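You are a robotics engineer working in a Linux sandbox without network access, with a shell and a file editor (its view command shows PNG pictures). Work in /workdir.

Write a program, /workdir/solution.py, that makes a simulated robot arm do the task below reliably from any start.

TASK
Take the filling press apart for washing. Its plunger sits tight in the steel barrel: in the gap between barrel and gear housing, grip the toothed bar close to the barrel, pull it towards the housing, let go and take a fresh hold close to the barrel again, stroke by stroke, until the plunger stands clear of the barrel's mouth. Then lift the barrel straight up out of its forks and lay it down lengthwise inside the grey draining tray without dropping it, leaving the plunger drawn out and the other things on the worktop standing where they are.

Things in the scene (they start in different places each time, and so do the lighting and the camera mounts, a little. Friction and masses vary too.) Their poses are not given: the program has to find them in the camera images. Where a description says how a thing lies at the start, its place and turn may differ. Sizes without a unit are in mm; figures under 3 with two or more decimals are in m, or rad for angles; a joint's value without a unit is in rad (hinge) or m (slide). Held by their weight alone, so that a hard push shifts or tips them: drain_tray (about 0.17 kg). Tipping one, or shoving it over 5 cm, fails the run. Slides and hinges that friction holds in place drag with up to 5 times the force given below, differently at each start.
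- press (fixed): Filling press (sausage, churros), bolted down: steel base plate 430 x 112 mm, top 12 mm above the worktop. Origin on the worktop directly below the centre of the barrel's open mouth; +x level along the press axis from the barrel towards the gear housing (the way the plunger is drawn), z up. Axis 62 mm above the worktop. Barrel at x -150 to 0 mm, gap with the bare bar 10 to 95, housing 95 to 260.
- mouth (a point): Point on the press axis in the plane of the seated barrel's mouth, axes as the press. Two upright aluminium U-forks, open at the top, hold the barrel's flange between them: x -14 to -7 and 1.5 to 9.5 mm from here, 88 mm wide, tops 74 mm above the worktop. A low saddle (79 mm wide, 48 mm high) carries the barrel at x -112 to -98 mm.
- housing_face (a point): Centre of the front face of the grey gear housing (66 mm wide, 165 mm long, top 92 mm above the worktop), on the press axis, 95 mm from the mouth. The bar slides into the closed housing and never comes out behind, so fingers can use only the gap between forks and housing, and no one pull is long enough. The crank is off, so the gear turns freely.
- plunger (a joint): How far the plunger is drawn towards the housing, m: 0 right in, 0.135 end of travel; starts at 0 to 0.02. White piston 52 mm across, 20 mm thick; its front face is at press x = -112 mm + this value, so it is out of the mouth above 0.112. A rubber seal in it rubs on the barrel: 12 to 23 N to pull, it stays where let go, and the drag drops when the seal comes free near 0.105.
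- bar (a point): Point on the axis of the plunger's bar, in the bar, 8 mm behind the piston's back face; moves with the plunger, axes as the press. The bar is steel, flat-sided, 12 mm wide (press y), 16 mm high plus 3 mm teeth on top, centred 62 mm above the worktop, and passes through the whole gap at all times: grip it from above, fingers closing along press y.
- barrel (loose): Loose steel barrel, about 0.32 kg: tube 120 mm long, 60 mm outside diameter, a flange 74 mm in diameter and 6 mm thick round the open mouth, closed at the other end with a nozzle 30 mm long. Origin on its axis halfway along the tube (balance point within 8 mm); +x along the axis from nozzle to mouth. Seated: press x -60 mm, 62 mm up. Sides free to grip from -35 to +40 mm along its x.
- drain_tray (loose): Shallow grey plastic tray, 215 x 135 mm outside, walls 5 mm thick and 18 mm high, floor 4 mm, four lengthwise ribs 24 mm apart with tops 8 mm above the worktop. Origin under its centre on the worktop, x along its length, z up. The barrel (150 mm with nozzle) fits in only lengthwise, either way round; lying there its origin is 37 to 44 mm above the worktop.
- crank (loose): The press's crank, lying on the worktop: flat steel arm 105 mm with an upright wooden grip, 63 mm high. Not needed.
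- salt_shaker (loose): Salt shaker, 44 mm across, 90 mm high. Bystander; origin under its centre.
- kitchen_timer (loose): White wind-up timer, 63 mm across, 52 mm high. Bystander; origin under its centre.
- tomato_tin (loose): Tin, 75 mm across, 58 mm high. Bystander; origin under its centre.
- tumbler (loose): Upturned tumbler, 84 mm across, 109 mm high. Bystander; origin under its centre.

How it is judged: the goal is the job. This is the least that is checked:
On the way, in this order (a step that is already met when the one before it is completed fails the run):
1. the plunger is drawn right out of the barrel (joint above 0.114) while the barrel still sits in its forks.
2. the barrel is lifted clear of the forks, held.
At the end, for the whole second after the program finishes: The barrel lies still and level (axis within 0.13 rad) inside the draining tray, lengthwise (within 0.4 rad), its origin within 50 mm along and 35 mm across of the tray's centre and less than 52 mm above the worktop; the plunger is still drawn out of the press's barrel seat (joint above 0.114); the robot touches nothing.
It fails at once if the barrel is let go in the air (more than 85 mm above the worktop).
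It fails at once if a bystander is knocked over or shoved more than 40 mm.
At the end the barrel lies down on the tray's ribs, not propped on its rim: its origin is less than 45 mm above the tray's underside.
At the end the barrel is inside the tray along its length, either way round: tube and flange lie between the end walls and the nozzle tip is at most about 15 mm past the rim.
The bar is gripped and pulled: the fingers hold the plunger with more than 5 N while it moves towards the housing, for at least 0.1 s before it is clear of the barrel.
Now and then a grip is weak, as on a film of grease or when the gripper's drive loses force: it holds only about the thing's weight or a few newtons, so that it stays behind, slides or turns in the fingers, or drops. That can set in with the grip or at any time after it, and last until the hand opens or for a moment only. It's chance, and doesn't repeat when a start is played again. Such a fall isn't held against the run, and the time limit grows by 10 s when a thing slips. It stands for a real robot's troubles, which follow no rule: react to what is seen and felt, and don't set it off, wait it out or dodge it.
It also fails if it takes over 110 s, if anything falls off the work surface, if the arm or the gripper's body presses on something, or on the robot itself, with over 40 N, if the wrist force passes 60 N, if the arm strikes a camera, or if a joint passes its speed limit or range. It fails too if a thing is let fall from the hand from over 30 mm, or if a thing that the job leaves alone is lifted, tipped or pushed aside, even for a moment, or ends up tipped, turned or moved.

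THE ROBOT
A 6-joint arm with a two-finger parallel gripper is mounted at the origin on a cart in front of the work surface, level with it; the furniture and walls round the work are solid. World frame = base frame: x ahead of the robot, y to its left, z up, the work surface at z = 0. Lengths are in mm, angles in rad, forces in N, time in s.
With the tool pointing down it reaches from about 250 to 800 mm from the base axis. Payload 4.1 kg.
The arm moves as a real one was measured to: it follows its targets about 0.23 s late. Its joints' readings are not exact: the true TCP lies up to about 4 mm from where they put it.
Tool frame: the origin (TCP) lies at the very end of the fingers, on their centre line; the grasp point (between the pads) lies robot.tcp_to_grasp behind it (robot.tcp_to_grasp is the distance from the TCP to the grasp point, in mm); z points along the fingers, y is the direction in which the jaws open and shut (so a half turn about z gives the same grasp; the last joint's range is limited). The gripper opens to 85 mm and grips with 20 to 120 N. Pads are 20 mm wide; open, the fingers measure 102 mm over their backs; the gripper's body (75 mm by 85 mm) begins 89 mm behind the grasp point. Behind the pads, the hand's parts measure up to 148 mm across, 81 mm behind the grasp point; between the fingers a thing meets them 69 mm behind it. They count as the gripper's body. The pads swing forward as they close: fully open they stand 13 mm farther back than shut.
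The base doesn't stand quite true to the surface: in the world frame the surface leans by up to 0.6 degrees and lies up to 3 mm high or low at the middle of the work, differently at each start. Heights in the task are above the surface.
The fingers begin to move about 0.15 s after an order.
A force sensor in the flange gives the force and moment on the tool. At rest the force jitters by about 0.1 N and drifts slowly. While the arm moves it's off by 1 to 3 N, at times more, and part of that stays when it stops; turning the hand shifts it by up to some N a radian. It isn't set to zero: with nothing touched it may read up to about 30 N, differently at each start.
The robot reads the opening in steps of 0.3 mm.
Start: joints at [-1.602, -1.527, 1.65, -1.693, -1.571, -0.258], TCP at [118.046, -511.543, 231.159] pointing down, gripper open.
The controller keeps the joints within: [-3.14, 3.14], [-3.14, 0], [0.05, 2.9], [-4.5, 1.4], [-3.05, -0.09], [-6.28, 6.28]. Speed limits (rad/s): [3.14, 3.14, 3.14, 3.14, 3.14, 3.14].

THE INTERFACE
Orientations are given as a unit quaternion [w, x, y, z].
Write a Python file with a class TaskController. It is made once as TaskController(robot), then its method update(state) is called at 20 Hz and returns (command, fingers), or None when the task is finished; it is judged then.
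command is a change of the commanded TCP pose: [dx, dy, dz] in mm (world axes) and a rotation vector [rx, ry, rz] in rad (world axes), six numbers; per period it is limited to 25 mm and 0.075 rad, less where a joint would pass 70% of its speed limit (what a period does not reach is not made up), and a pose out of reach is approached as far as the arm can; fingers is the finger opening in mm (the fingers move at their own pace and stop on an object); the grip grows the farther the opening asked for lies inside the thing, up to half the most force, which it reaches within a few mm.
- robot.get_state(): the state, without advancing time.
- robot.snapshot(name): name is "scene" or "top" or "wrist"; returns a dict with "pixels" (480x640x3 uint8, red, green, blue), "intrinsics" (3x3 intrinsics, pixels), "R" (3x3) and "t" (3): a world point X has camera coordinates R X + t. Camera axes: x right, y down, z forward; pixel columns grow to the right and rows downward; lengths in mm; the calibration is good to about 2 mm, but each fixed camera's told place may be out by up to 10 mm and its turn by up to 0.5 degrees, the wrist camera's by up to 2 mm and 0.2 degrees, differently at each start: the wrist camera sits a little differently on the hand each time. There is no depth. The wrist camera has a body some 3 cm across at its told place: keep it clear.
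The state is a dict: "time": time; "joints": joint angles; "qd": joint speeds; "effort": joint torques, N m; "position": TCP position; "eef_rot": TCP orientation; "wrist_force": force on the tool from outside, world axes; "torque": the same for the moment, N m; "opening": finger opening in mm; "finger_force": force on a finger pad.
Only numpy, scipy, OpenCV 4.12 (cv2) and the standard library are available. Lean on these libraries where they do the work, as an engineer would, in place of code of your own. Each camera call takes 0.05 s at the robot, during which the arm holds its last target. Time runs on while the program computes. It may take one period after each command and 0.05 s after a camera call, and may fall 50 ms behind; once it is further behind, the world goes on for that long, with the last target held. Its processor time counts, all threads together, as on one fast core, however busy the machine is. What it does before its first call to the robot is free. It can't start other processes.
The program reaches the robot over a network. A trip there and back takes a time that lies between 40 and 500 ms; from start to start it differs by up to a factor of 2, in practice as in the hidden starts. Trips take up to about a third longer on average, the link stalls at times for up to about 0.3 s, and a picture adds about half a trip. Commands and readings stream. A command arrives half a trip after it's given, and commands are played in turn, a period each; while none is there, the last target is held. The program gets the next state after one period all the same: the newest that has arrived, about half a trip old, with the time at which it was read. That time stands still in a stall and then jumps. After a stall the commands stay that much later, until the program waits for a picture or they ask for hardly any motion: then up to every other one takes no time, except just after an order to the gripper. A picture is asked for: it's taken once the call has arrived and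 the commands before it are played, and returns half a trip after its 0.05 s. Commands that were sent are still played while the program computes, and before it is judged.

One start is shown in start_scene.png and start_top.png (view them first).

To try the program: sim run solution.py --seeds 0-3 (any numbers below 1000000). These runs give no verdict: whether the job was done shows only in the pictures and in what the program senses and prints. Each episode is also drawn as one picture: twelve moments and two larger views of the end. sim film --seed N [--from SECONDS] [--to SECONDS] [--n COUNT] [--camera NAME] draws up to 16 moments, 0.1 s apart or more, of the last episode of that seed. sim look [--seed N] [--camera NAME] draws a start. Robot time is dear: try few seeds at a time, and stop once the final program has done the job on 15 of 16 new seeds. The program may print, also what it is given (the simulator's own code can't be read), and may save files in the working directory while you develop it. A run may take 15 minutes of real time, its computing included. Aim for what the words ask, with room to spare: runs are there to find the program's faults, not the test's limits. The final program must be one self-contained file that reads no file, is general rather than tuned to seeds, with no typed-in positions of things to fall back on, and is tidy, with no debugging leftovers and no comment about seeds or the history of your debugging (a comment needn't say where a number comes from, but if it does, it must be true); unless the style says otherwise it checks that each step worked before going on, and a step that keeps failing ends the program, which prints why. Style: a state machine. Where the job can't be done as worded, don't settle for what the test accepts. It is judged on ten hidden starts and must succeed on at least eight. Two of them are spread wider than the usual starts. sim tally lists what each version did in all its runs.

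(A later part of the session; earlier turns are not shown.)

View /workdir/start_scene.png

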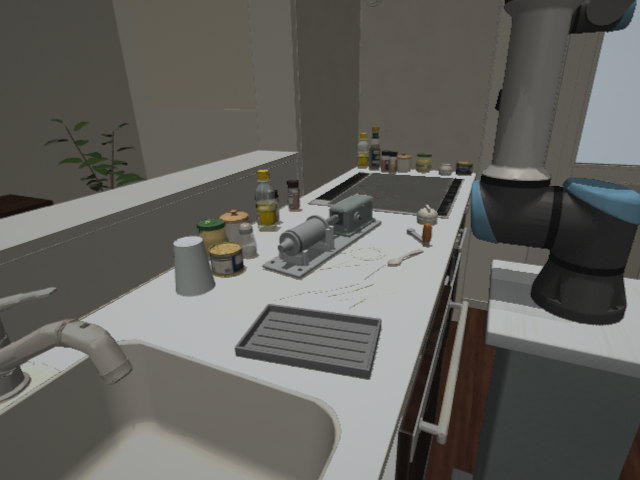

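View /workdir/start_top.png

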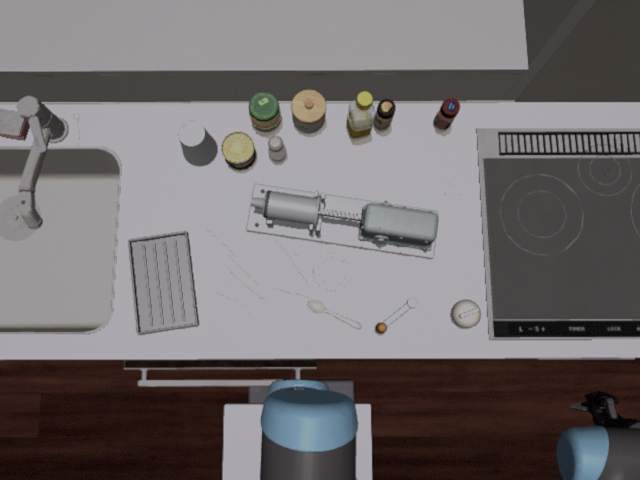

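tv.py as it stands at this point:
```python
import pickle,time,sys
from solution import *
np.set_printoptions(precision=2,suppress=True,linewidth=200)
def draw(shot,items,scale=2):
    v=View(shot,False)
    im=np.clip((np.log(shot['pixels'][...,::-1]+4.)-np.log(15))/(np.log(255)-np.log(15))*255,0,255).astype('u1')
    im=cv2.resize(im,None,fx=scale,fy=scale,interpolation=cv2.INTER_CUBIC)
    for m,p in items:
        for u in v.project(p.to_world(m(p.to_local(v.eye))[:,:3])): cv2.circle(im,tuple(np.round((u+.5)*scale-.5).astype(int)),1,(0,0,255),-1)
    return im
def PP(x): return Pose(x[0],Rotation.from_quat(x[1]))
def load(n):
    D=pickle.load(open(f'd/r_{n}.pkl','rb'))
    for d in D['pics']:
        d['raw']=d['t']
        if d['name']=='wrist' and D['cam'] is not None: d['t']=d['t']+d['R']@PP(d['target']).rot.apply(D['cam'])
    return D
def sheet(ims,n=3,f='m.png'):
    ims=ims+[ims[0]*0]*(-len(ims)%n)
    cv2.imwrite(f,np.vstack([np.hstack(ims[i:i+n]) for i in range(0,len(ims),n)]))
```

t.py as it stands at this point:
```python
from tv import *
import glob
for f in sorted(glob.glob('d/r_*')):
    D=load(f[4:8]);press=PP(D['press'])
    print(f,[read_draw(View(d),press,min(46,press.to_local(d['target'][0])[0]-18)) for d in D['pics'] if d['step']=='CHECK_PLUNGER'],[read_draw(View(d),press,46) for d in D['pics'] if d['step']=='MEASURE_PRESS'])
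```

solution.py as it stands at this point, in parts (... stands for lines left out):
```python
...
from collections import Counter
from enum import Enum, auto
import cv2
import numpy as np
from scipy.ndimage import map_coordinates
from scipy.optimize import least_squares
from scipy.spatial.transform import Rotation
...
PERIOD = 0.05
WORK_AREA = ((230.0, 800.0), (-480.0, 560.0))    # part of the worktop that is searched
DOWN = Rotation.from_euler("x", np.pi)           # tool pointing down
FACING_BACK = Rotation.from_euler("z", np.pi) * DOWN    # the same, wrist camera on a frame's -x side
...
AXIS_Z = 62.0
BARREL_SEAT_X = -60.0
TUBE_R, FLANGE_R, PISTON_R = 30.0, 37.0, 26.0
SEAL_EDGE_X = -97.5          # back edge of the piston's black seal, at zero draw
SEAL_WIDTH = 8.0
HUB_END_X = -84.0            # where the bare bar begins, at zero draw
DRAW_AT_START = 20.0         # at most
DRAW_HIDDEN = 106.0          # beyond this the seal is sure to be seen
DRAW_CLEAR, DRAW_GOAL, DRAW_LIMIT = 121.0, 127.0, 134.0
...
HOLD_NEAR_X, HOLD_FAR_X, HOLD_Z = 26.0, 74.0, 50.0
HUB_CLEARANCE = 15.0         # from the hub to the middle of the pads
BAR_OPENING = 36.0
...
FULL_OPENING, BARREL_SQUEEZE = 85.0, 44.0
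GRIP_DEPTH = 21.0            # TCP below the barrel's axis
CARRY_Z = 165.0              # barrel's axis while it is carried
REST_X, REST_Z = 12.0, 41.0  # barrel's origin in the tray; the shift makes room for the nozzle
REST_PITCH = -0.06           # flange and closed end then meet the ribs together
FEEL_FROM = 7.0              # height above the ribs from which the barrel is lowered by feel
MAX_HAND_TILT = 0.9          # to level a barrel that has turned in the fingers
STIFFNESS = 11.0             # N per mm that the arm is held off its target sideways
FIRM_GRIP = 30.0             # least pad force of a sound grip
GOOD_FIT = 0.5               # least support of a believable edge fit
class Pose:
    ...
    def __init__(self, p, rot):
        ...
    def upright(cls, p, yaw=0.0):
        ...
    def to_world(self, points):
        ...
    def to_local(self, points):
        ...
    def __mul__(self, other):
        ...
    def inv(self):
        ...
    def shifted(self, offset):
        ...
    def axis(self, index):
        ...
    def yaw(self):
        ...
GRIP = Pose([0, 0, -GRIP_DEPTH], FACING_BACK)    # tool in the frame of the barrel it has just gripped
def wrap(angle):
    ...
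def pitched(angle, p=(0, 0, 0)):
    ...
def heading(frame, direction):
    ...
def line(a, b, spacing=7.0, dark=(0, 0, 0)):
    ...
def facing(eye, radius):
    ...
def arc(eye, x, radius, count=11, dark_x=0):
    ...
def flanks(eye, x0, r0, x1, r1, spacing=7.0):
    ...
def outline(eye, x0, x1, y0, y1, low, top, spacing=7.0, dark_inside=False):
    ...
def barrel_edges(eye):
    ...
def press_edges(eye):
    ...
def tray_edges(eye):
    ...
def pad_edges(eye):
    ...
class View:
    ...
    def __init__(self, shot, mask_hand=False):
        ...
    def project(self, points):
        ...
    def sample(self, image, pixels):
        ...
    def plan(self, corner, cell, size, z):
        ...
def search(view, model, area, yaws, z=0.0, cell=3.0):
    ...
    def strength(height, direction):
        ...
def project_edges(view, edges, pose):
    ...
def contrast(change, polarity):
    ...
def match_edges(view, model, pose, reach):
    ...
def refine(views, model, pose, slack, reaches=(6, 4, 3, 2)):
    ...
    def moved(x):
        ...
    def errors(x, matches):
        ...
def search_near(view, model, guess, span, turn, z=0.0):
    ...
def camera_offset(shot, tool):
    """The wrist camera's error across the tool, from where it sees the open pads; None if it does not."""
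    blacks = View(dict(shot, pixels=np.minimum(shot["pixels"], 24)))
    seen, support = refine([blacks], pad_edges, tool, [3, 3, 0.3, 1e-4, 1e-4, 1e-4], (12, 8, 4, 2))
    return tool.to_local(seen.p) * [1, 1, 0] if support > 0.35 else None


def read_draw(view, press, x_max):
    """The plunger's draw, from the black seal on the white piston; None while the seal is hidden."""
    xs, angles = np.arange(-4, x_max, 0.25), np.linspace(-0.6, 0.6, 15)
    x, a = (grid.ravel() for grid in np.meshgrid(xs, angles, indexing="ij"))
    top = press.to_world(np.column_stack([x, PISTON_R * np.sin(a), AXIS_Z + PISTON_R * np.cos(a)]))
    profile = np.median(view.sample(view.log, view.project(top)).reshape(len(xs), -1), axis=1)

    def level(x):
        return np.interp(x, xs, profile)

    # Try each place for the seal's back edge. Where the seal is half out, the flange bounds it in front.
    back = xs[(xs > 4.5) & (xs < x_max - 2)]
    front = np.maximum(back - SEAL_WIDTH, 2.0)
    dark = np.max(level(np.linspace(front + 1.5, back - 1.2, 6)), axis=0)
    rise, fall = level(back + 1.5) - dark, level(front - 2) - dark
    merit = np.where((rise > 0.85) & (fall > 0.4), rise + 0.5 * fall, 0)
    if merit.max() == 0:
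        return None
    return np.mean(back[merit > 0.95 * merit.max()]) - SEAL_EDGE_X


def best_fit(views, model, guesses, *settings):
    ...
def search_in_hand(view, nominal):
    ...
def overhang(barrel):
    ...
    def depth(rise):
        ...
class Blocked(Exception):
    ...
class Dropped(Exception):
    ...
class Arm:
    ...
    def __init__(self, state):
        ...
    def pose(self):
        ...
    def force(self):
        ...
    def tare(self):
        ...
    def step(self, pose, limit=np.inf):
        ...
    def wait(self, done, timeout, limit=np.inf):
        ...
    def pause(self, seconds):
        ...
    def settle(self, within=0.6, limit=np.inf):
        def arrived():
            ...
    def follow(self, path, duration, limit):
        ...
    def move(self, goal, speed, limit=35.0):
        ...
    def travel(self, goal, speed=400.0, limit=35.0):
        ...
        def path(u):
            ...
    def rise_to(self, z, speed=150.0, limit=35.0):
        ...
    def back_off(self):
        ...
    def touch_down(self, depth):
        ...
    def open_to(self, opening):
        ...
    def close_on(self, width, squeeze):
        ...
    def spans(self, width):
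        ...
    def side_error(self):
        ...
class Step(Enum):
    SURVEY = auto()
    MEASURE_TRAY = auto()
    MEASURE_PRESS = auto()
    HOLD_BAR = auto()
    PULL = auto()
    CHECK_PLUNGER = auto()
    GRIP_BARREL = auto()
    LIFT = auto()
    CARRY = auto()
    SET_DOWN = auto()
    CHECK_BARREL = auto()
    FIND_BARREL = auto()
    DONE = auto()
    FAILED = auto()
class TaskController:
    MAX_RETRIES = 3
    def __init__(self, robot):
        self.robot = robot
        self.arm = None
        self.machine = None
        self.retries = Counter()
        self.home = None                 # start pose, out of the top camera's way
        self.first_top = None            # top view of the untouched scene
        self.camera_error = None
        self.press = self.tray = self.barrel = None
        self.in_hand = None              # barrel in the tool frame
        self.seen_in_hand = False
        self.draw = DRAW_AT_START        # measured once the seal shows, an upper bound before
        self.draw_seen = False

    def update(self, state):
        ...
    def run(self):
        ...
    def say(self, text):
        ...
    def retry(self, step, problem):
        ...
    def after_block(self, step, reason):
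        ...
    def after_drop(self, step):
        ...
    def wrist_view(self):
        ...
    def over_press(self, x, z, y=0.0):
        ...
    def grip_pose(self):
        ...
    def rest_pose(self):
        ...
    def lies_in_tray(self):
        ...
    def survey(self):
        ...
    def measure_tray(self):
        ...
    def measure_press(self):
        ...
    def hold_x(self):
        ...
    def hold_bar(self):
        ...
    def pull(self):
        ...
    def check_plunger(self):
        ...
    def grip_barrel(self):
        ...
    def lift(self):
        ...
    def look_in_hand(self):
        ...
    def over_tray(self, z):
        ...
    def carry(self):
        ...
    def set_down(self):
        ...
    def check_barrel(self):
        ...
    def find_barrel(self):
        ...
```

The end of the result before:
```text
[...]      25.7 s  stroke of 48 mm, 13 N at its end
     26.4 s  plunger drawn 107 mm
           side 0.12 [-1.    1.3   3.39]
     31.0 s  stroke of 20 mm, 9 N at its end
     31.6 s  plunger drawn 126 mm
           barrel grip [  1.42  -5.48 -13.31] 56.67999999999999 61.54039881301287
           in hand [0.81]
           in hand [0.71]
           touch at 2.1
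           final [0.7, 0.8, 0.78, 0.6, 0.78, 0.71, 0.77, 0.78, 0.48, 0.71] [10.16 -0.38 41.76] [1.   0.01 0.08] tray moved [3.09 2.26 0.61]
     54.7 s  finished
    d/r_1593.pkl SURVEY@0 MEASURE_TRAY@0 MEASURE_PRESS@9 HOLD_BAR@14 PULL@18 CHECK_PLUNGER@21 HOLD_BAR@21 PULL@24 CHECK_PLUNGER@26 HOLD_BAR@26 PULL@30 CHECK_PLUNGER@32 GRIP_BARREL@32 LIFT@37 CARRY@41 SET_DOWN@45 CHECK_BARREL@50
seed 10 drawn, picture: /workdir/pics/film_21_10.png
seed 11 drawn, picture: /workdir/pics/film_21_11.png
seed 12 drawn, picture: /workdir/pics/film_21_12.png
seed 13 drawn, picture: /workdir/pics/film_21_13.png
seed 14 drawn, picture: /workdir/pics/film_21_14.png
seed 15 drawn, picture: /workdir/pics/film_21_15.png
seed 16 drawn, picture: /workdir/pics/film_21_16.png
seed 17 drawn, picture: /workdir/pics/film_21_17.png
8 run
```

```bash
cd /workdir; cat > t.py <<'E'
from tv import *
import glob
ims=[]
for n in ('1136','3915','7723','3665'):
    D=load(n)
    for d in D['pics'][1:3]:
        ims.append(draw(dict(d,t=d['raw']),[(pad_edges,PP(d['target']))],2)[520:900,360:1280])
sheet(ims,2)
for n in ('7363','1136','3915','4910','9457'):
    D=load(n);T=PP(D['tray'])
    d=[d for d in D['pics'] if d['step']=='CARRY'][-1]
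    r,a=refine([View(d,True)],tray_edges,T,[5,5,.1,1e-4,1e-4,.03],(10,6,3,2))
    print(n,'tray seen before touching, same hand turn, minus tray after:',r.p-T.p,round(a,2))
E
python3 t.py
```

View /workdir/m.png

```bash
cd /workdir; cat solution.py
```

```text
7363 tray seen before touching, same hand turn, minus tray after: [-0.41 -0.5  -0.04] 0.6
1136 tray seen before touching, same hand turn, minus tray after: [-0.91 -0.17  0.03] 0.52
3915 tray seen before touching, same hand turn, minus tray after: [-1.26 -0.34  0.11] 0.55
4910 tray seen before touching, same hand turn, minus tray after: [-1.16  0.22  0.04] 0.59
9457 tray seen before touching, same hand turn, minus tray after: [-0.48 -0.    0.21] 0.59
```

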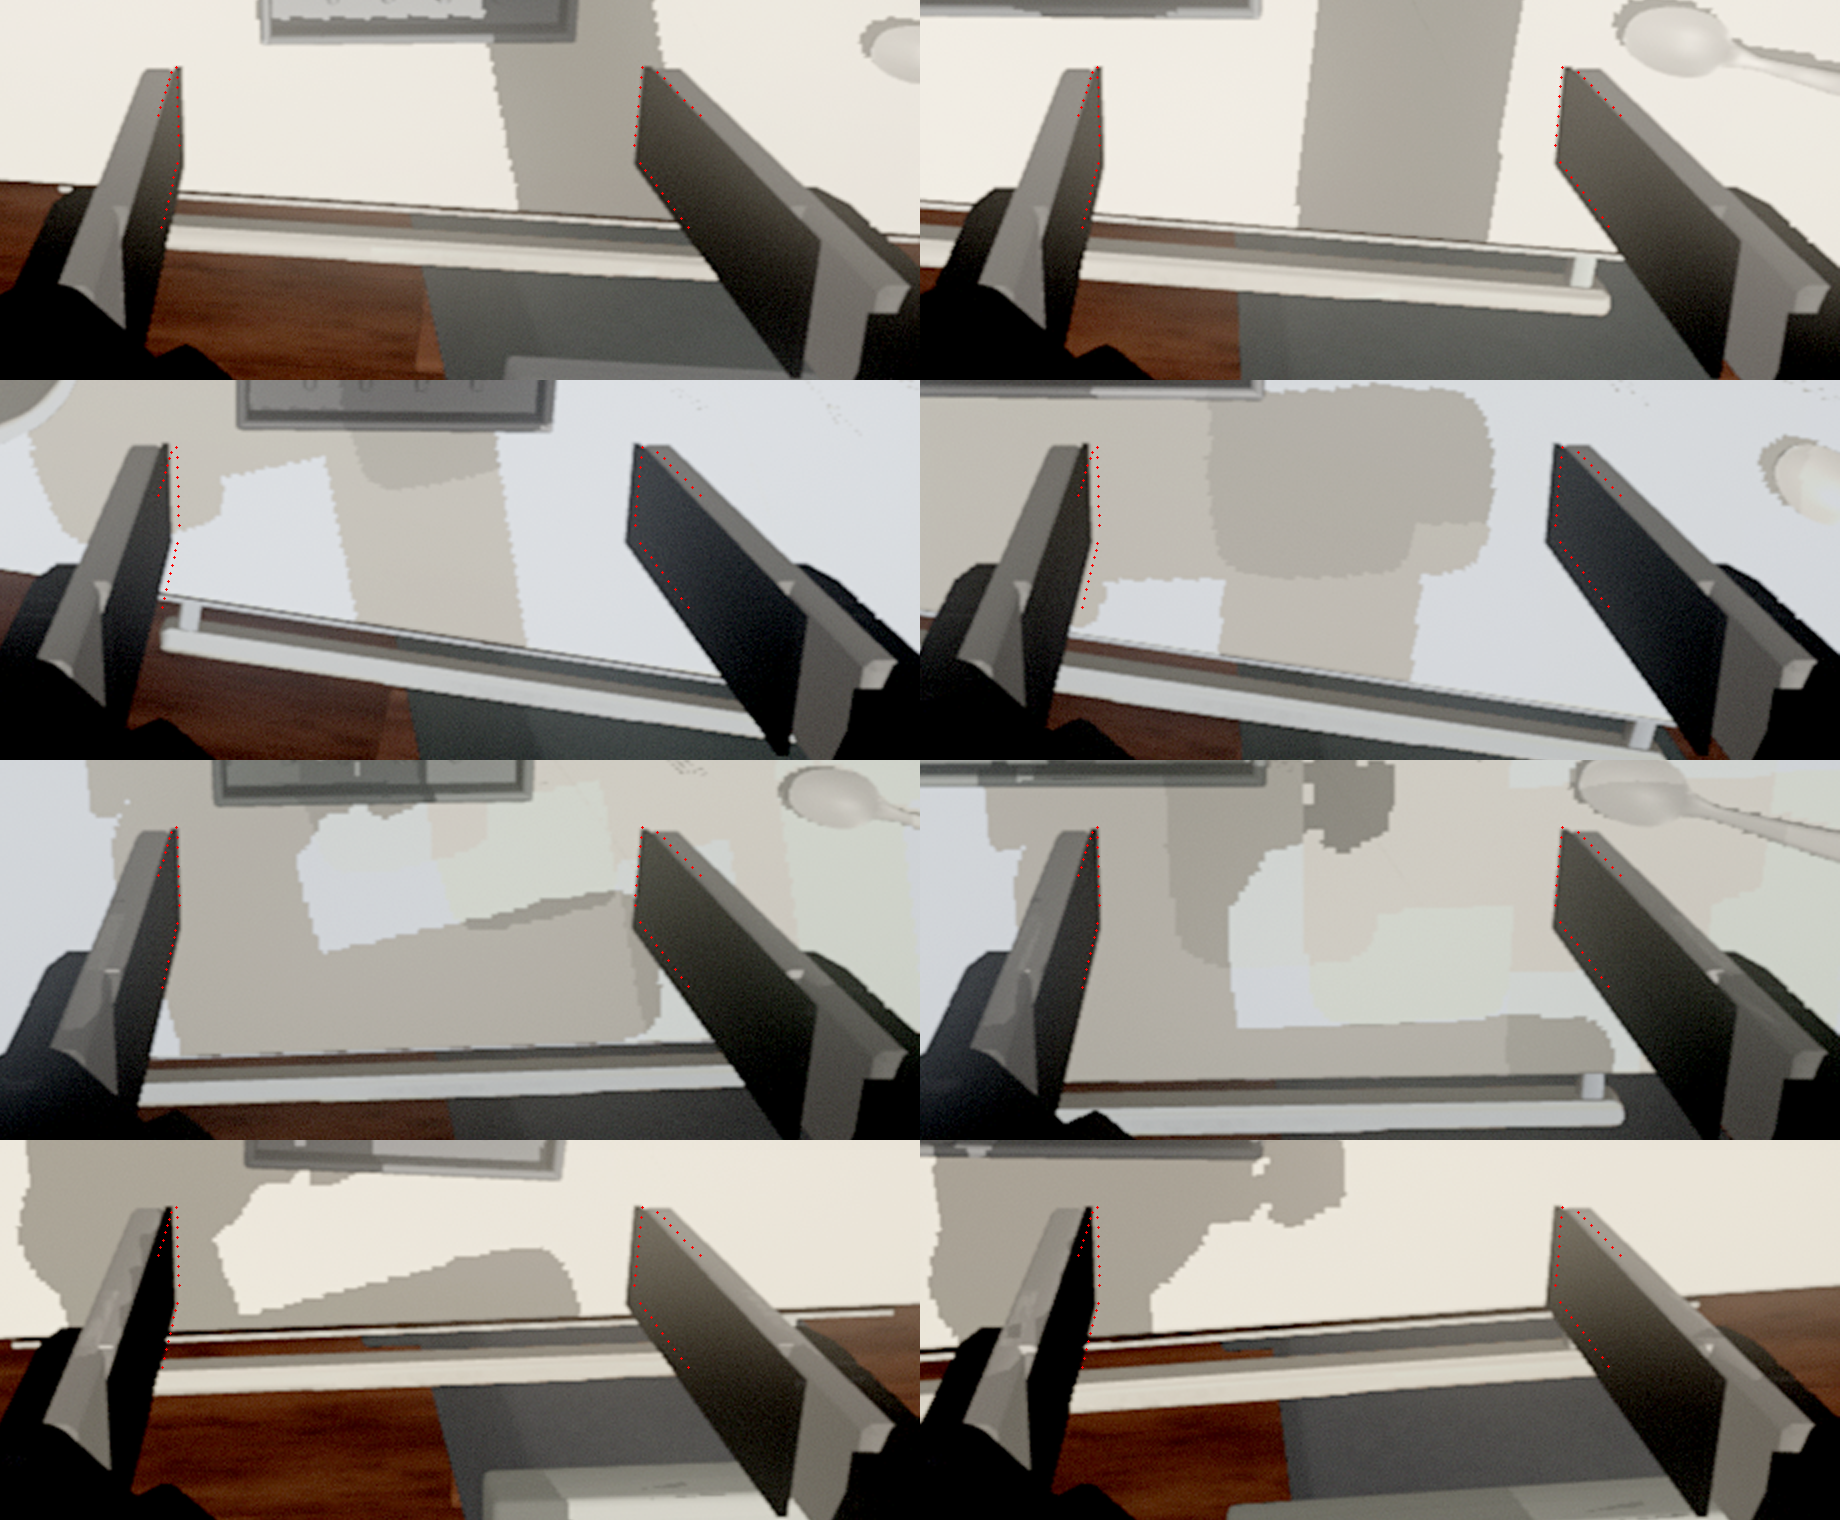

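```text
"""Takes a filling press apart: draws the plunger out stroke by stroke, then lays the barrel in the tray.

Things are found by matching edge models, roughly in the top camera and finely in the wrist
camera. The job is a state machine (TaskController); each state is a generator that yields one
arm command per period and returns the next state. Units: mm, rad, N, s.
"""
from collections import Counter
from enum import Enum, auto

import cv2
import numpy as np
from scipy.ndimage import map_coordinates
from scipy.optimize import least_squares
from scipy.spatial.transform import Rotation

cv2.setNumThreads(1)

PERIOD = 0.05
WORK_AREA = ((230.0, 800.0), (-480.0, 560.0))    # part of the worktop that is searched
DOWN = Rotation.from_euler("x", np.pi)           # tool pointing down
FACING_BACK = Rotation.from_euler("z", np.pi) * DOWN    # the same, wrist camera on a frame's -x side

# Press and plunger, in the press frame. "Draw" is how far the plunger is drawn out.
AXIS_Z = 62.0
BARREL_SEAT_X = -60.0
TUBE_R, FLANGE_R, PISTON_R = 30.0, 37.0, 26.0
SEAL_EDGE_X = -97.5          # back edge of the piston's black seal, at zero draw
SEAL_WIDTH = 8.0
HUB_END_X = -84.0            # where the bare bar begins, at zero draw
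DRAW_AT_START = 20.0         # at most
DRAW_HIDDEN = 106.0          # beyond this the seal is sure to be seen
DRAW_CLEAR, DRAW_GOAL, DRAW_LIMIT = 121.0, 127.0, 134.0

# Holds on the bar.
HOLD_NEAR_X, HOLD_FAR_X, HOLD_Z = 26.0, 74.0, 50.0
HUB_CLEARANCE = 15.0         # from the hub to the middle of the pads
BAR_OPENING = 36.0

# Barrel.
FULL_OPENING, BARREL_SQUEEZE = 85.0, 44.0
GRIP_DEPTH = 21.0            # TCP below the barrel's axis
CARRY_Z = 165.0              # barrel's axis while it is carried
REST_X, REST_Z = 12.0, 41.0  # barrel's origin in the tray; the shift makes room for the nozzle
REST_PITCH = -0.06           # flange and closed end then meet the ribs together
FEEL_FROM = 7.0              # height above the ribs from which the barrel is lowered by feel
MAX_HAND_TILT = 0.9          # to level a barrel that has turned in the fingers

STIFFNESS = 11.0             # N per mm that the arm is held off its target sideways
FIRM_GRIP = 30.0             # least pad force of a sound grip
GOOD_FIT = 0.5               # least support of a believable edge fit


# ---------------------------------------------------------------- frames

class Pose:
    """Position and orientation of a frame in the world."""

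    def __init__(self, p, rot):
        self.p = np.array(p, float)
        self.rot = rot

    @classmethod
    def upright(cls, p, yaw=0.0):
        return cls(p, Rotation.from_euler("z", yaw))

    def to_world(self, points):
        return self.rot.apply(points) + self.p

    def to_local(self, points):
        return self.rot.inv().apply(points - self.p)

    def __mul__(self, other):
        return Pose(self.to_world(other.p), self.rot * other.rot)

    def inv(self):
        return Pose(self.to_local(np.zeros(3)), self.rot.inv())

    def shifted(self, offset):
        return Pose(self.p + offset, self.rot)

    def axis(self, index):
        return self.rot.as_matrix()[:, index]

    @property
    def yaw(self):
        x = self.axis(0)
        return np.arctan2(x[1], x[0])


GRIP = Pose([0, 0, -GRIP_DEPTH], FACING_BACK)    # tool in the frame of the barrel it has just gripped


def wrap(angle):
    return (angle + np.pi) % (2 * np.pi) - np.pi


def pitched(angle, p=(0, 0, 0)):
    return Pose(p, Rotation.from_euler("y", angle))


def heading(frame, direction):
    """The frame, or the frame half turned about its z, whichever has x more along `direction`."""
    return frame if frame.axis(0) @ direction >= 0 else frame * Pose.upright(np.zeros(3), np.pi)


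# ---------------------------------------------------------------- edge models
# A model maps the eye's position (in the thing's frame) to the edges seen from there: one row
# per sample, holding a point, the edge's direction and the way to its darker side (0 if unknown).

def line(a, b, spacing=7.0, dark=(0, 0, 0)):
    a, b = np.array(a, float), np.array(b, float)
    length = np.linalg.norm(b - a)
    count = max(2, round(length / spacing))
    points = a + np.outer((np.arange(count) + 0.5) / count, b - a)
    return np.hstack([points, np.tile([*(b - a) / length, *dark], (count, 1))])


def facing(eye, radius):
    """Bearing of the eye round a cylinder on the x axis, and half the angle of it that the eye sees."""
    return np.arctan2(eye[2], eye[1]), np.arccos(min(1.0, radius / np.hypot(eye[1], eye[2])))


def arc(eye, x, radius, count=11, dark_x=0):
    """The part of a circle round the x axis that faces the eye."""
    bearing, half = facing(eye, radius)
    a = bearing + 0.85 * half * np.linspace(-1, 1, count)
    return np.column_stack(np.broadcast_arrays(x, radius * np.cos(a), radius * np.sin(a),
                                               0, -np.sin(a), np.cos(a), dark_x, 0, 0))


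def flanks(eye, x0, r0, x1, r1, spacing=7.0):
    """The two silhouette lines of a cylinder or slim cone on the x axis."""
    bearing, half = facing(eye, (r0 + r1) / 2)
    return np.vstack([line((x0, r0 * np.cos(a), r0 * np.sin(a)), (x1, r1 * np.cos(a), r1 * np.sin(a)), spacing)
                      for a in (bearing - half, bearing + half)])


def outline(eye, x0, x1, y0, y1, low, top, spacing=7.0, dark_inside=False):
    """Silhouette of a flat box: the foot of each side that is seen, else its top."""
    sides = [((x0, y0), (x1, y0), eye[1] < y0, (0, 1, 0)), ((x0, y1), (x1, y1), eye[1] > y1, (0, -1, 0)),
             ((x0, y0), (x0, y1), eye[0] < x0, (1, 0, 0)), ((x1, y0), (x1, y1), eye[0] > x1, (-1, 0, 0))]
    return np.vstack([line((*a, low if seen else top), (*b, low if seen else top), spacing,
                           np.multiply(inward, dark_inside)) for a, b, seen, inward in sides])


def barrel_edges(eye):
    """Tube, nozzle, flange and the dark band near the closed end."""
    band_r = TUBE_R + 0.8
    return np.vstack([flanks(eye, -46, TUBE_R, 50, TUBE_R),
                      flanks(eye, -89, 9.0, -70, 11.3, 4), arc(eye, -90, 8.7, 5),
                      flanks(eye, -55, band_r, -49, band_r, 2),
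                      arc(eye, -55.5, band_r, 13, dark_x=1), arc(eye, -48.8, band_r, 13, dark_x=-1),
                      arc(eye, 54, FLANGE_R), arc(eye, 60, FLANGE_R)])


def press_edges(eye):
    """Base plate, seated barrel, housing, bar and fork tops."""
    seat = np.array([BARREL_SEAT_X, 0, AXIS_Z])
    barrel = barrel_edges(eye - seat)
    barrel[:, :3] += seat
    parts = [outline(eye, -159.5, 270.5, -56, 56, 1, 11, 10), barrel,
             line((97, -40, 14), (97, 40, 14)), line((260, -24, 80), (260, 24, 80))]
    for s in (-1, 1):
        parts += [line((14, 6 * s, 70), (90, 6 * s, 70)), line((108, 33 * s, 80), (248, 33 * s, 80), 10)]
        parts += [line((x, 31 * s, z), (x, 43 * s, z), 4) for x, z in ((-14, 70), (-7, 70), (1.5, 72), (9.5, 72))]
    return np.vstack(parts)


def tray_edges(eye):
    """Both edges of the rim and both sides of each rib."""
    ribs = [line((-88, y + 2.0 * s, 7), (88, y + 2.0 * s, 7), 20, (0, s, 0))
            for y in (-36, -12, 12, 36) for s in (-1, 1)]
    return np.vstack([outline(eye, -107.5, 107.5, -67.5, 67.5, 0, 17, dark_inside=True),
                      outline(eye, -102.7, 102.7, -62.7, 62.7, 17.5, 17.5, dark_inside=True), *ribs])


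def pad_edges(eye):
    """Outline of the black faces of the fully open pads, in the tool frame."""
    half, tip = 9.7, -15.5
    return np.vstack([edge for y in (-42.6, 42.6) for edge in (
        line((-half + 1, y, tip), (half - 1, y, tip), 2, (0, 0, -1)),
        line((-half, y, tip - 2), (-half, y, tip - 28), 3, (1, 0, 0)),
        line((half, y, tip - 6), (half, y, tip - 28), 3, (-1, 0, 0)))])


# ---------------------------------------------------------------- vision

class View:
    """A calibrated picture, as log brightness so that edges count the same in shadow."""

    def __init__(self, shot, mask_hand=False):
        self.R, self.t, self.K = shot["R"], shot["t"], shot["intrinsics"]
        self.eye = -self.R.T @ self.t
        grey = cv2.cvtColor(shot["pixels"], cv2.COLOR_RGB2GRAY)
        self.log = cv2.GaussianBlur(np.log(grey.astype(np.float32) + 8), (0, 0), 0.7)
        self.free = np.zeros(grey.shape, np.uint8)
        self.free[3:-3, 3:-3] = 1
        if mask_hand:
            _, labels = cv2.connectedComponents((grey < 10).astype(np.uint8))
            hand = np.isin(labels, labels[-1][labels[-1] > 0]).astype(np.uint8)
            self.free[cv2.dilate(hand, np.ones((15, 41), np.uint8)) > 0] = 0

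    def project(self, points):
        h = (points @ self.R.T + self.t) @ self.K.T
        return h[..., :2] / h[..., 2:]

    def sample(self, image, pixels):
        return map_coordinates(image, [pixels[..., 1], pixels[..., 0]], order=1, output=float)

    def plan(self, corner, cell, size, z):
        """The picture redrawn on the level plane at height z, and where that is valid."""
        grid = np.array([[cell, 0, corner[0]], [0, cell, corner[1]], [0, 0, z]])
        homography = self.K @ (self.R @ grid + np.outer(self.t, [0, 0, 1]))
        flags = cv2.INTER_LINEAR | cv2.WARP_INVERSE_MAP
        return (cv2.warpPerspective(self.log, homography, size, flags=flags, borderMode=cv2.BORDER_REPLICATE),
                cv2.warpPerspective(self.free, homography, size, flags=flags))


def search(view, model, area, yaws, z=0.0, cell=3.0):
    """Best upright pose of a model over an area and a set of yaws, and its score (0 to 1)."""
    bins, full_contrast = 18, 0.06
    low = np.array([area[0][0], area[1][0]])
    nx, ny = (int((b - a) / cell) + 1 for a, b in area)
    eye = np.array([0, 0, view.eye[2] - z])
    edges = model(eye)
    pad = int(np.linalg.norm(edges[:, :2], axis=1).max() / cell) + 2
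    size = (nx + 2 * pad, ny + 2 * pad)
    gradients, strengths = {}, {}

    def strength(height, direction):
        """How clearly each cell shows an edge of the given height and direction."""
        if height not in gradients:
            image, valid = view.plan(low - (pad + 0.25) * cell, cell / 2, (2 * size[0], 2 * size[1]), z + height)
            gradients[height] = [cv2.Sobel(image, cv2.CV_32F, *d, scale=0.25) * valid for d in ((1, 0), (0, 1))]
        if (height, direction) not in strengths:
            gx, gy = gradients[height]
            c, s = np.float32(np.cos(direction * np.pi / bins)), np.float32(np.sin(direction * np.pi / bins))
            across = np.abs(c * gy - s * gx) - 1.5 * np.abs(c * gx + s * gy)
            clear = cv2.dilate(np.clip(across / full_contrast, 0, 1), np.ones((3, 3), np.uint8))
            strengths[height, direction] = cv2.resize(clear, size, interpolation=cv2.INTER_AREA)
        return strengths[height, direction]

    heights = np.round(edges[:, 2] / 15).astype(int) * 15
    best = (-1.0, None)
    for yaw in yaws:
        turn = Rotation.from_euler("z", yaw)
        cells = np.round(turn.apply(edges[:, :3])[:, :2] / cell).astype(int) + pad
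        directions = np.round((np.arctan2(edges[:, 4], edges[:, 3]) + yaw) * bins / np.pi).astype(int) % bins
        total = np.zeros((ny, nx), np.float32)
        for (i, j), height, direction in zip(cells, heights, directions):
            total += strength(height, direction)[j:j + ny, i:i + nx]
        _, score, _, place = cv2.minMaxLoc(total)
        if score / len(edges) > best[0]:
            best = (score / len(edges), Pose([*(low + cell * np.array(place)), z], turn))
    return best[1], best[0]


def project_edges(view, edges, pose):
    """Pixels, unit normals and polarity (+1: darker along the normal, 0: unknown) of model samples."""
    pixels, ahead, darker = (view.project(pose.to_world(edges[:, :3] + step))
                             for step in (0, edges[:, 3:6], edges[:, 6:]))
    normals = (ahead - pixels)[:, ::-1] * [-1, 1]
    normals /= np.linalg.norm(normals, axis=1, keepdims=True)
    return pixels, normals, np.sign(np.sum((darker - pixels) * normals, axis=1)) * edges[:, 6:].any(axis=1)


def contrast(change, polarity):
    """A brightness change along the normals, counted only where it goes the expected way."""
    return np.where(polarity == 0, np.abs(change), np.maximum(0, -polarity * change))


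def match_edges(view, model, pose, reach):
    """Pairs model samples with picture edges up to `reach` pixels away.

    Returns the paired points, their edge pixels and normals, and how many samples were in sight."""
    edges = model(pose.to_local(view.eye))
    pixels, normals, polarity = project_edges(view, edges, pose)
    along = normals[:, ::-1] * [1, -1]
    offsets = np.arange(-reach - 1, reach + 1.01, 0.25)
    scan = pixels[:, None] + offsets[:, None] * normals[:, None]
    seen = view.sample(view.free, scan).min(axis=1) > 0.5
    profile = np.mean([view.sample(view.log, scan + k * along[:, None]) for k in (-2, -1, 0, 1, 2)], axis=0)
    slope = contrast(cv2.GaussianBlur(np.gradient(profile, offsets, axis=1), (7, 1), 0), polarity[:, None])
    peak = (slope >= np.roll(slope, 1, 1)) & (slope > np.roll(slope, -1, 1)) & (np.abs(offsets) <= reach)
    merit = peak * (slope > 0.012) * np.sqrt(np.minimum(slope, 0.1)) * np.exp(-(offsets / reach) ** 2)
    found = seen & (merit.max(axis=1) > 0)
    hits = scan[np.arange(len(edges)), merit.argmax(axis=1)]
    return edges[found, :3], hits[found], normals[found], seen.sum()


def refine(views, model, pose, slack, reaches=(6, 4, 3, 2)):
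    """Fits a model to the edges in several views.

    `slack` says how far the pose may plausibly be out, in its own axes (3 x mm, 3 x rad).
    Returns the pose and its support: about the share of the samples in sight that lie on an edge."""
    slack = np.array(slack, float)

    def moved(x):
        return pose * Pose(x[:3] * slack[:3], Rotation.from_rotvec(x[3:] * slack[3:]))

    def errors(x, matches):
        trial = moved(x)
        return np.concatenate([np.sum((view.project(trial.to_world(points)) - hits) * normals, axis=1)
                               for view, (points, hits, normals, _) in zip(views, matches)])

    x = np.zeros(6)
    for reach in reaches:
        matches = [match_edges(view, model, moved(x), reach) for view in views]
        x = least_squares(lambda x: np.r_[errors(x, matches), x], x, loss="soft_l1", f_scale=0.7, max_nfev=12).x
    in_sight = sum(m[3] for m in matches)
    return moved(x), np.sum(np.exp(-(errors(x, matches) / 1.5) ** 2)) / max(in_sight, 30)


def search_near(view, model, guess, span, turn, z=0.0):
    """`search` within `span` mm and `turn` degrees of a guess."""
    area = [(c - span, c + span) for c in guess.p[:2]]
    return search(view, model, area, guess.yaw + np.radians(np.linspace(-turn, turn, 11)), z, cell=1.5)


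def camera_offset(shot, tool):
    """The wrist camera's error across the tool, from where it sees the open pads; None if it does not."""
    blacks = View(dict(shot, pixels=np.minimum(shot["pixels"], 24)))
< truncated lines 323-569 >
...Step.FAILED):
            try:
                step = yield from handler or getattr(self, step.name.lower())()
            except Blocked as reason:
                handler = self.after_block(step, reason)
            except Dropped:
                handler = self.after_drop(step)
            else:
                handler = None
        self.say("finished" if step is Step.DONE else "stopped, the job is not done")

    # ------------------------------------------------------------ helpers

    def say(self, text):
        print(f"{self.arm.state['time']:5.1f} s  {text}")

    def retry(self, step, problem):
        """Goes on with `step`, unless the same problem keeps coming back."""
        self.retries[problem] += 1
        if self.retries[problem] > self.MAX_RETRIES:
            self.say(f"giving up: {problem}, {self.retries[problem]} times")
            return Step.FAILED
        self.say(f"{problem}; next: {step.name}")
        return step

    def after_block(self, step, reason):
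        self.say(f"{step.name}: {reason}")
        yield from self.arm.back_off()
        problem = f"{step.name} was blocked"
        if step in (Step.HOLD_BAR, Step.PULL):
            yield from self.arm.open_to(BAR_OPENING)
            return self.retry(Step.CHECK_PLUNGER if step is Step.PULL else Step.MEASURE_PRESS, problem)
        if step is Step.LIFT:
            yield from self.arm.move(self.grip_pose(), 40.0, np.inf)
            yield from self.arm.settle(2.0)
            yield from self.arm.open_to(FULL_OPENING)
        if step in (Step.GRIP_BARREL, Step.LIFT):
            return self.retry(Step.CHECK_BARREL, problem)
        return self.retry(Step.CARRY if step is Step.SET_DOWN else step, problem)

    def after_drop(self, step):
        """Looks for the barrel under the hand if it was lost over the forks or the tray, else everywhere."""
        self.arm.fingers = FULL_OPENING
        if step is Step.SET_DOWN:
            self.barrel = self.rest_pose()
            yield from self.arm.move(self.arm.pose, 400.0, np.inf)
        yield from self.arm.open_to(FULL_OPENING)
        return self.retry(Step.FIND_BARREL if step is Step.CARRY else Step.CHECK_BARREL, "the barrel slipped out")

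    def wrist_view(self):
        """Waits for the arm to stand, then takes a wrist picture with the camera's error taken out."""
        yield from self.arm.settle()
        shot = self.robot.snapshot("wrist")
        tool = self.arm.target
        if self.camera_error is None and self.arm.fingers == FULL_OPENING:
            self.camera_error = camera_offset(shot, tool)
        if self.camera_error is not None:
            shot = dict(shot, t=shot["t"] + shot["R"] @ tool.rot.apply(self.camera_error))
        return View(shot, mask_hand=True)

    def over_press(self, x, z, y=0.0):
        return self.press * Pose([x, y, z], FACING_BACK)

    def grip_pose(self):
        """Tool pose for gripping the barrel from above, the wrist camera over its nozzle."""
        x = self.barrel.axis(0)
        y = np.cross([0, 0, 1], x)
        y /= np.linalg.norm(y)
        frame = Pose(self.barrel.p, Rotation.from_matrix(np.column_stack([x, y, np.cross(x, y)])))
        return frame * GRIP

    def rest_pose(self):
        """Where the barrel is to lie, its nozzle towards the robot."""
        return heading(self.tray, self.tray.p) * pitched(REST_PITCH, [REST_X, 0, REST_Z])

    def lies_in_tray(self):
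        tray = heading(self.tray, self.barrel.axis(0))
        x, y, z = tray.to_local(self.barrel.p)
        along = tray.rot.inv().apply(self.barrel.axis(0))
        return -20 < x < 38 and abs(y) < 30 and z < 46 and abs(along[1]) < 0.3 and abs(along[2]) < 0.15

    # ------------------------------------------------------------ states: finding things

    def survey(self):
        self.home = self.arm.target
        yield from self.arm.step(self.home)
        self.first_top = View(self.robot.snapshot("top"))
        self.press, press_score = search(self.first_top, press_edges, WORK_AREA, np.radians(np.arange(0, 360, 2)))
        self.tray, tray_score = search(self.first_top, tray_edges, WORK_AREA, np.radians(np.arange(0, 180, 3)))
        if press_score < 0.65 or tray_score < 0.7:
            return self.retry(Step.SURVEY, "press or tray not found in the top picture")
        return Step.MEASURE_TRAY

    def measure_tray(self):
        tray = heading(self.tray, np.array([1.0, 0, 0]))
        yield from self.arm.travel(tray * Pose([-35, 20, 235], DOWN))
        far = yield from self.wrist_view()
        tray, _ = search_near(far, tray_edges, tray, 35, 5)
        yield from self.arm.move(tray * Pose([-70, -70, 165], DOWN), 200.0)
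        near = yield from self.wrist_view()
        guesses = [search_near(far, tray_edges, tray, 6, 1.5, z)[0] for z in (-4, 4)]
        tray, support = best_fit([far, near], tray_edges, guesses, [5, 5, 4, 0.002, 0.002, 0.03])
        yield from self.arm.rise_to(200.0, 250.0)
        if support < GOOD_FIT:
            return self.retry(Step.MEASURE_TRAY, "the tray's edges do not fit")
        self.tray = tray
        return Step.MEASURE_PRESS

    def measure_press(self):
        self.arm.fingers = BAR_OPENING
        yield from self.arm.rise_to(140.0)
        yield from self.arm.travel(self.over_press(10, 220, -10))
        far = yield from self.wrist_view()
        slack = [5, 5, 4, 0.003, 0.003, 0.03]
        press, support = refine([far], press_edges, search_near(far, press_edges, self.press, 35, 5)[0], slack)
        if support >= GOOD_FIT:
            self.press = press
            yield from self.arm.move(self.over_press(50, 120), 200.0)
            near = yield from self.wrist_view()
            self.press, support = refine([far, near], press_edges, press, slack)
        if support < GOOD_FIT:
            return self.retry(Step.MEASURE_PRESS, "the press's edges do not fit")
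        self.barrel = self.press * Pose.upright([BARREL_SEAT_X, 0, AXIS_Z])
        return Step.HOLD_BAR

    # ------------------------------------------------------------ states: drawing the plunger

    def hold_x(self):
        """The hold nearest the barrel that stays clear of the forks and the piston's hub."""
        return max(HOLD_NEAR_X, self.draw + HUB_END_X + HUB_CLEARANCE)

    def hold_bar(self):
        self.arm.tare()
        if self.press.to_local(self.arm.target.p)[2] > HOLD_Z + 10:
            yield from self.arm.move(self.over_press(self.hold_x() + 8, 85), 100.0)
        yield from self.arm.move(self.over_press(self.hold_x(), HOLD_Z), 80.0, 25.0)
        yield from self.arm.settle(limit=25.0)
        if not (yield from self.arm.close_on(12.0, 0.0)):
            yield from self.arm.open_to(BAR_OPENING)
            return self.retry(Step.HOLD_BAR, "no firm hold on the bar")
        self.press = self.press.shifted(self.arm.side_error())
        return Step.PULL

    def pull(self):
        start = self.hold_x()
        stroke = min(HOLD_FAR_X - start, (DRAW_GOAL if self.draw_seen else DRAW_LIMIT) - self.draw)
        self.draw += stroke
        self.draw_seen = False
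        yield from self.arm.move(self.over_press(start + stroke, HOLD_Z), 40.0, 48.0)
        yield from self.arm.settle(5.0, 48.0)
        drag = -self.arm.force @ self.press.axis(0)
        self.say(f"stroke of {stroke:.0f} mm, {drag:.0f} N at its end")
        if not (yield from self.arm.open_to(BAR_OPENING)):
            self.say("giving up: the fingers do not open")
            return Step.FAILED
        return Step.CHECK_PLUNGER

    def check_plunger(self):
        if self.draw < DRAW_HIDDEN - 10:
            return Step.HOLD_BAR
        view = yield from self.wrist_view()
        seen = read_draw(view, self.press, min(46.0, self.press.to_local(self.arm.target.p)[0] - 18))
        self.draw_seen = seen is not None and seen < self.draw + 5
        self.draw = seen if self.draw_seen else min(self.draw, DRAW_HIDDEN)
        self.say(f"plunger drawn {self.draw:.0f} mm" if self.draw_seen else "piston still in the barrel")
        if self.draw >= DRAW_CLEAR:
            return Step.GRIP_BARREL
        self.retries["looks at the plunger"] += 1
        if self.retries["looks at the plunger"] > 8:
            self.say("giving up: the plunger does not come out")
            return Step.FAILED
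        return Step.HOLD_BAR

    # ------------------------------------------------------------ states: moving the barrel

    def grip_barrel(self):
        grip = self.grip_pose()
        above = grip * Pose.upright([0, 0, -80])
        self.arm.tare()
        yield from self.arm.rise_to(above.p[2])
        self.arm.fingers = FULL_OPENING
        yield from self.arm.travel(above, 250.0)
        yield from self.arm.move(grip, 80.0, 20.0)
        yield from self.arm.settle(limit=20.0)
        if not (yield from self.arm.close_on(2 * TUBE_R, BARREL_SQUEEZE)):
            weak = self.arm.spans(2 * TUBE_R)
            yield from self.arm.open_to(FULL_OPENING)
            return self.retry(Step.GRIP_BARREL if weak else Step.CHECK_BARREL, "no firm hold on the barrel")
        self.arm.carrying = True
        self.in_hand = GRIP.inv()
        return Step.LIFT

    def lift(self):
        yield from self.arm.move(self.arm.target.shifted(self.arm.side_error() + [0, 0, 1]), 20.0, 45.0)
        yield from self.arm.move(self.arm.target.shifted(45 * self.press.axis(2)), 50.0, 40.0)
        yield from self.arm.rise_to(CARRY_Z - GRIP_DEPTH, 120.0)
        yield from self.look_in_hand()
        return Step.CARRY

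    def look_in_hand(self):
        """Updates how the barrel sits between the pads; says whether that could be seen."""
        view = yield from self.wrist_view()
        tool = self.arm.target
        slack = [5, 1.5, 2, 1e-3, 0.05, 0.01]
        expected = tool * self.in_hand
        barrel, support = refine([view], barrel_edges, expected, slack, (10, 6, 4, 2))
        if support < GOOD_FIT + 0.1:
            guesses = [barrel, *search_in_hand(view, tool * GRIP.inv())]
            barrel, support = best_fit([view], barrel_edges, guesses, slack)
        yield from self.arm.step(tool)
        if support < GOOD_FIT - 0.1:
            self.say("the barrel is not clearly seen in the hand")
            return False
        change = expected.inv() * barrel
        if np.linalg.norm(change.p) > 4 or change.rot.magnitude() > 0.08:
            self.say(f"the barrel has moved in the hand: {np.linalg.norm(change.p):.0f} mm, "
                     f"{change.rot.magnitude():.2f} rad")
            self.in_hand = tool.inv() * barrel
        return True

    def over_tray(self, z):
        """Tool pose that holds the barrel at height z over its place, as level as the hand's tilt allows."""
        turn = (GRIP * self.in_hand).rot.as_rotvec()[1]
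        barrel = self.rest_pose() * pitched(turn - np.clip(turn, -MAX_HAND_TILT, MAX_HAND_TILT))
        return barrel.shifted([0, 0, z - REST_Z + overhang(barrel)]) * self.in_hand.inv()

    def carry(self):
        self.arm.tare()
        held = self.arm.target * self.in_hand
        yield from self.arm.rise_to(self.arm.target.p[2] + CARRY_Z + overhang(held) - held.p[2], 120.0)
        yield from self.arm.travel(self.over_tray(CARRY_Z), 300.0)
        for _ in range(2):
            before = self.in_hand
            yield from self.arm.move(self.over_tray(CARRY_Z - 50), 150.0)
            self.seen_in_hand = yield from self.look_in_hand()
            if self.in_hand is before:
                break
        return Step.SET_DOWN

    def set_down(self):
        held = self.arm.target * self.in_hand
        place = self.arm.target.shifted(self.rest_pose().p - held.p)
        margin = FEEL_FROM + overhang(held) + (0 if self.seen_in_hand else 25)
        self.arm.tare()
        yield from self.arm.move(place.shifted([0, 0, margin + 15]), 100.0, 12.0)
        yield from self.arm.move(place.shifted([0, 0, margin]), 25.0, 12.0)
        yield from self.arm.settle(0.8, 12.0)
        if not (yield from self.arm.touch_down(margin + FEEL_FROM)):
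            self.say("no touch felt at the height of the ribs")
        self.barrel = self.rest_pose()
        if not (yield from self.arm.open_to(FULL_OPENING)):
            self.say("giving up: the fingers do not open")
            return Step.FAILED
        return Step.CHECK_BARREL

    def check_barrel(self):
        """Measures the loose barrel near its supposed place, and picks it up again unless it lies in the tray."""
        place = Pose.upright([*self.barrel.p[:2], self.press.p[2]], self.barrel.yaw)
        self.arm.tare()
        yield from self.arm.move(self.arm.target * Pose.upright([0, 0, -max(0, 110 - self.arm.target.p[2])]), 150.0)
        yield from self.arm.travel(place * Pose([35, 10, 200], FACING_BACK))
        views = [(yield from self.wrist_view())]
        found = [search_near(views[0], barrel_edges, way, 45, 15, place.p[2] + z)
                 for way in (place, heading(place, -place.axis(0))) for z in (34, 42, 52, 62, 75)]
        guesses = [pose for pose, _ in sorted(found, key=lambda f: -f[1])[:4]]
        slack = [5, 5, 4, 1e-3, 0.08, 0.05]
        barrel, support = best_fit(views, barrel_edges, guesses, slack)
        if support >= GOOD_FIT - 0.1:
            yield from self.arm.move(place * Pose([35, -60, 170], FACING_BACK), 200.0)
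            views.append((yield from self.wrist_view()))
            barrel, support = best_fit(views, barrel_edges, [barrel, *guesses], slack)
        if support < GOOD_FIT - 0.1:
            return self.retry(Step.FIND_BARREL, "the barrel is not where it was expected")
        self.barrel = barrel
        if np.linalg.norm(barrel.p - self.tray.p) < 150:
            guess, _ = search_near(views[0], tray_edges, self.tray, 30, 10, self.tray.p[2])
            tray, support = refine(views, tray_edges, guess, [5, 5, 0.1, 1e-4, 1e-4, 0.03])
            self.tray = tray if support >= GOOD_FIT - 0.1 else self.tray
        if self.lies_in_tray():
            return Step.DONE
        if not 280 < np.hypot(*barrel.p[:2]) < 780:
            self.say("giving up: the barrel lies out of reach")
            return Step.FAILED
        return self.retry(Step.GRIP_BARREL, "the barrel does not lie in the tray")

    def find_barrel(self):
        """Clears the top camera's view and searches wherever the picture has changed since the start."""
        self.arm.tare()
        yield from self.arm.rise_to(200.0, 250.0)
        yield from self.arm.travel(self.home)
        yield from self.arm.settle(20.0)
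        view = View(self.robot.snapshot("top"))
        changed = (cv2.blur(np.abs(view.log - self.first_top.log), (3, 3)) > 0.08).astype(np.uint8)
        view.free &= cv2.dilate(changed, np.ones((11, 11), np.uint8))
        barrel, score = search(view, barrel_edges, WORK_AREA, np.radians(np.arange(0, 360, 5)), 42.0)
        if score > 0.55:
            self.barrel = barrel
        else:
            self.barrel = self.press * Pose.upright([BARREL_SEAT_X, 0, AXIS_Z])
        return Step.CHECK_BARREL
```

```bash
cd /workdir; cp solution.py old_solution.py; python3 - <<'E'
s=open('solution.py').read()
def rep(a,b):
    global s
    assert s.count(a)==1,(s.count(a),a)
    s=s.replace(a,b)
a=s.index("def pad_edges"); b=s.index("# ---------------------------------------------------------------- vision")
s=s[:a]+'''def pad_edges(eye):
    """Outline of the fully open fingertips against the worktop, in the tool frame."""
    half, tip, gap = 9.7, -15.5, 42.6
    return np.vstack([edge for s in (-1, 1) for edge in (
        line((-half + 1, s * gap, tip), (half - 1, s * gap, tip), 2, (0, 0, -1)),
        line((-half, s * gap, tip - 2), (-half, s * gap, tip - 18), 3, (1, 0, 0)),
        line((half - 0.4, s * (gap + 2), tip), (half - 0.4, s * (gap + 5.5), tip), 0.7, (-1, 0, 0)))])


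'''+s[b:]
a=s.index("def camera_offset"); b=s.index("def read_draw")
s=s[:a]+'''def camera_offset(shot, tool):
    """The wrist camera's error across the tool, from where it sees the open fingertips; zero if it does not."""
    guesses = [tool * Pose.upright([x, y, 0]) for x in (-1.5, 1.5) for y in (-1.5, 1.5)]
    seen, support = best_fit([View(shot)], pad_edges, guesses, [3, 3, 0.3, 1e-4, 1e-4, 1e-4], (8, 4, 2))
    return tool.to_local(seen.p) * [1, 1, 0] if support > GOOD_FIT else np.zeros(3)


'''+s[b:]
rep('''        if self.camera_error is None and self.arm.fingers == FULL_OPENING:
            self.camera_error = camera_offset(shot, tool)
        if self.camera_error is not None:
            shot = dict(shot, t=shot["t"] + shot["R"] @ tool.rot.apply(self.camera_error))
        return View(shot, mask_hand=True)
''','''        if self.camera_error is None:
            self.camera_error = camera_offset(shot, tool)
        return View(dict(shot, t=shot["t"] + shot["R"] @ tool.rot.apply(self.camera_error)), mask_hand=True)
''')
rep("        self.camera_error = None\n","        self.camera_error = None         # measured in the first wrist picture, with the fingers open\n")
rep("REST_X, REST_Z = 12.0, 41.0 ","REST_X, REST_Z = 12.0, 42.0 ")
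rep('''        self.seen_in_hand = False
''','''        self.seen_in_hand = False
        self.feel_from = FEEL_FROM
''')
rep('''        return self.retry(Step.CARRY if step is Step.SET_DOWN else step, problem)
''','''        if step is Step.SET_DOWN:
            self.feel_from += 15.0
            return self.retry(Step.CARRY, problem)
        return self.retry(step, problem)
''')
rep("margin = FEEL_FROM + overhang","margin = self.feel_from + overhang")
rep("GOOD_FIT = 0.5               # least support of a believable edge fit\n","SURE_FIT, GOOD_FIT, POOR_FIT = 0.6, 0.5, 0.4     # levels of an edge fit's support\n")
s=s.replace("GOOD_FIT + 0.1","SURE_FIT").replace("GOOD_FIT - 0.1","POOR_FIT")
open('solution.py','w').write(s)
E
cat > t.py <<'E'
from tv import *
import glob, old_solution as O
for f in sorted(glob.glob('d/r_*')):
    D=load(f[4:8]); out=[]
    for d in D['pics'][1:3]+D['pics'][-1:]:
        d=dict(d,t=d['raw']); T=PP(d['target']); out.append(camera_offset(d,T)[:2])
    d=dict(D['pics'][1],t=D['pics'][1]['raw']);T=PP(d['target'])
    r,a=refine([View(d)],pad_edges,T*Pose.upright([*out[0],0]),[3,3,.3,1e-4,1e-4,1e-4],(3,2))
    print(f,*out,round(a,2),'old',D['cam'])
E
python3 t.py
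```

```text
d/r_0418.pkl [-1.42  0.71] [-1.58  0.77] [-1.31  0.78] 0.94 old [-0.79  0.6  -0.  ]
d/r_1023.pkl [0.3  0.63] [0.24 0.59] [0.31 0.66] 0.95 old [0.85 0.51 0.  ]
d/r_1136.pkl [-2.25  0.71] [-2.21  0.58] [-1.89  0.74] 0.97 old [-0.89  0.55 -0.  ]
d/r_1593.pkl [-0.14 -0.1 ] [-0.15 -0.14] [ 0.07 -0.11] 0.93 old [ 0.48 -0.25 -0.  ]
d/r_3665.pkl [-2.06 -1.14] [-2.07 -1.25] [-2.14 -1.16] 0.95 old [-1.66 -1.28  0.  ]
d/r_3915.pkl [-1.29 -1.56] [-1.28 -1.6 ] [-1.34 -1.53] 0.98 old [-0.65 -1.84 -0.  ]
d/r_4910.pkl [-0.63 -0.05] [-0.69 -0.1 ] [-0.49 -0.04] 0.97 old [ 0.07 -0.17 -0.  ]
d/r_5614.pkl [-1.32  1.33] [-1.32  1.21] [-1.34  1.37] 0.97 old [-0.83  1.32 -0.  ]
d/r_5992.pkl [-0.88  0.31] [-0.92  0.22] [-0.83  0.28] 0.93 old [-0.69  0.35  0.  ]
d/r_7003.pkl [-1.27 -0.38] [-1.28 -0.38] [-0.8  -0.33] 0.97 old [-0.54 -0.48 -0.  ]
d/r_7240.pkl [-1.05  0.22] [-1.13  0.11] [-1.05  0.23] 0.95 old [-0.38  0.07 -0.  ]
d/r_7363.pkl [-2.53  0.84] [-2.52  0.75] [-2.56  0.88] 0.94 old [-2.17  0.7   0.  ]
d/r_7723.pkl [-2.53  0.02] [-2.53 -0.02] [-2.54  0.01] 0.94 old [-2.26 -0.21 -0.  ]
d/r_8657.pkl [-2.53  0.47] [-2.55  0.44] [-2.37  0.49] 0.96 old [-1.95  0.37 -0.  ]
d/r_9457.pkl [-2.12 -1.14] [-2.18 -1.17] [-2.22 -1.16] 0.97 old [-1.63 -1.25  0.  ]
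d/r_9774.pkl [-2.26  0.66] [-2.21  0.61] [-2.23  0.67] 0.93 old [-1.56  0.55 -0.  ]
```

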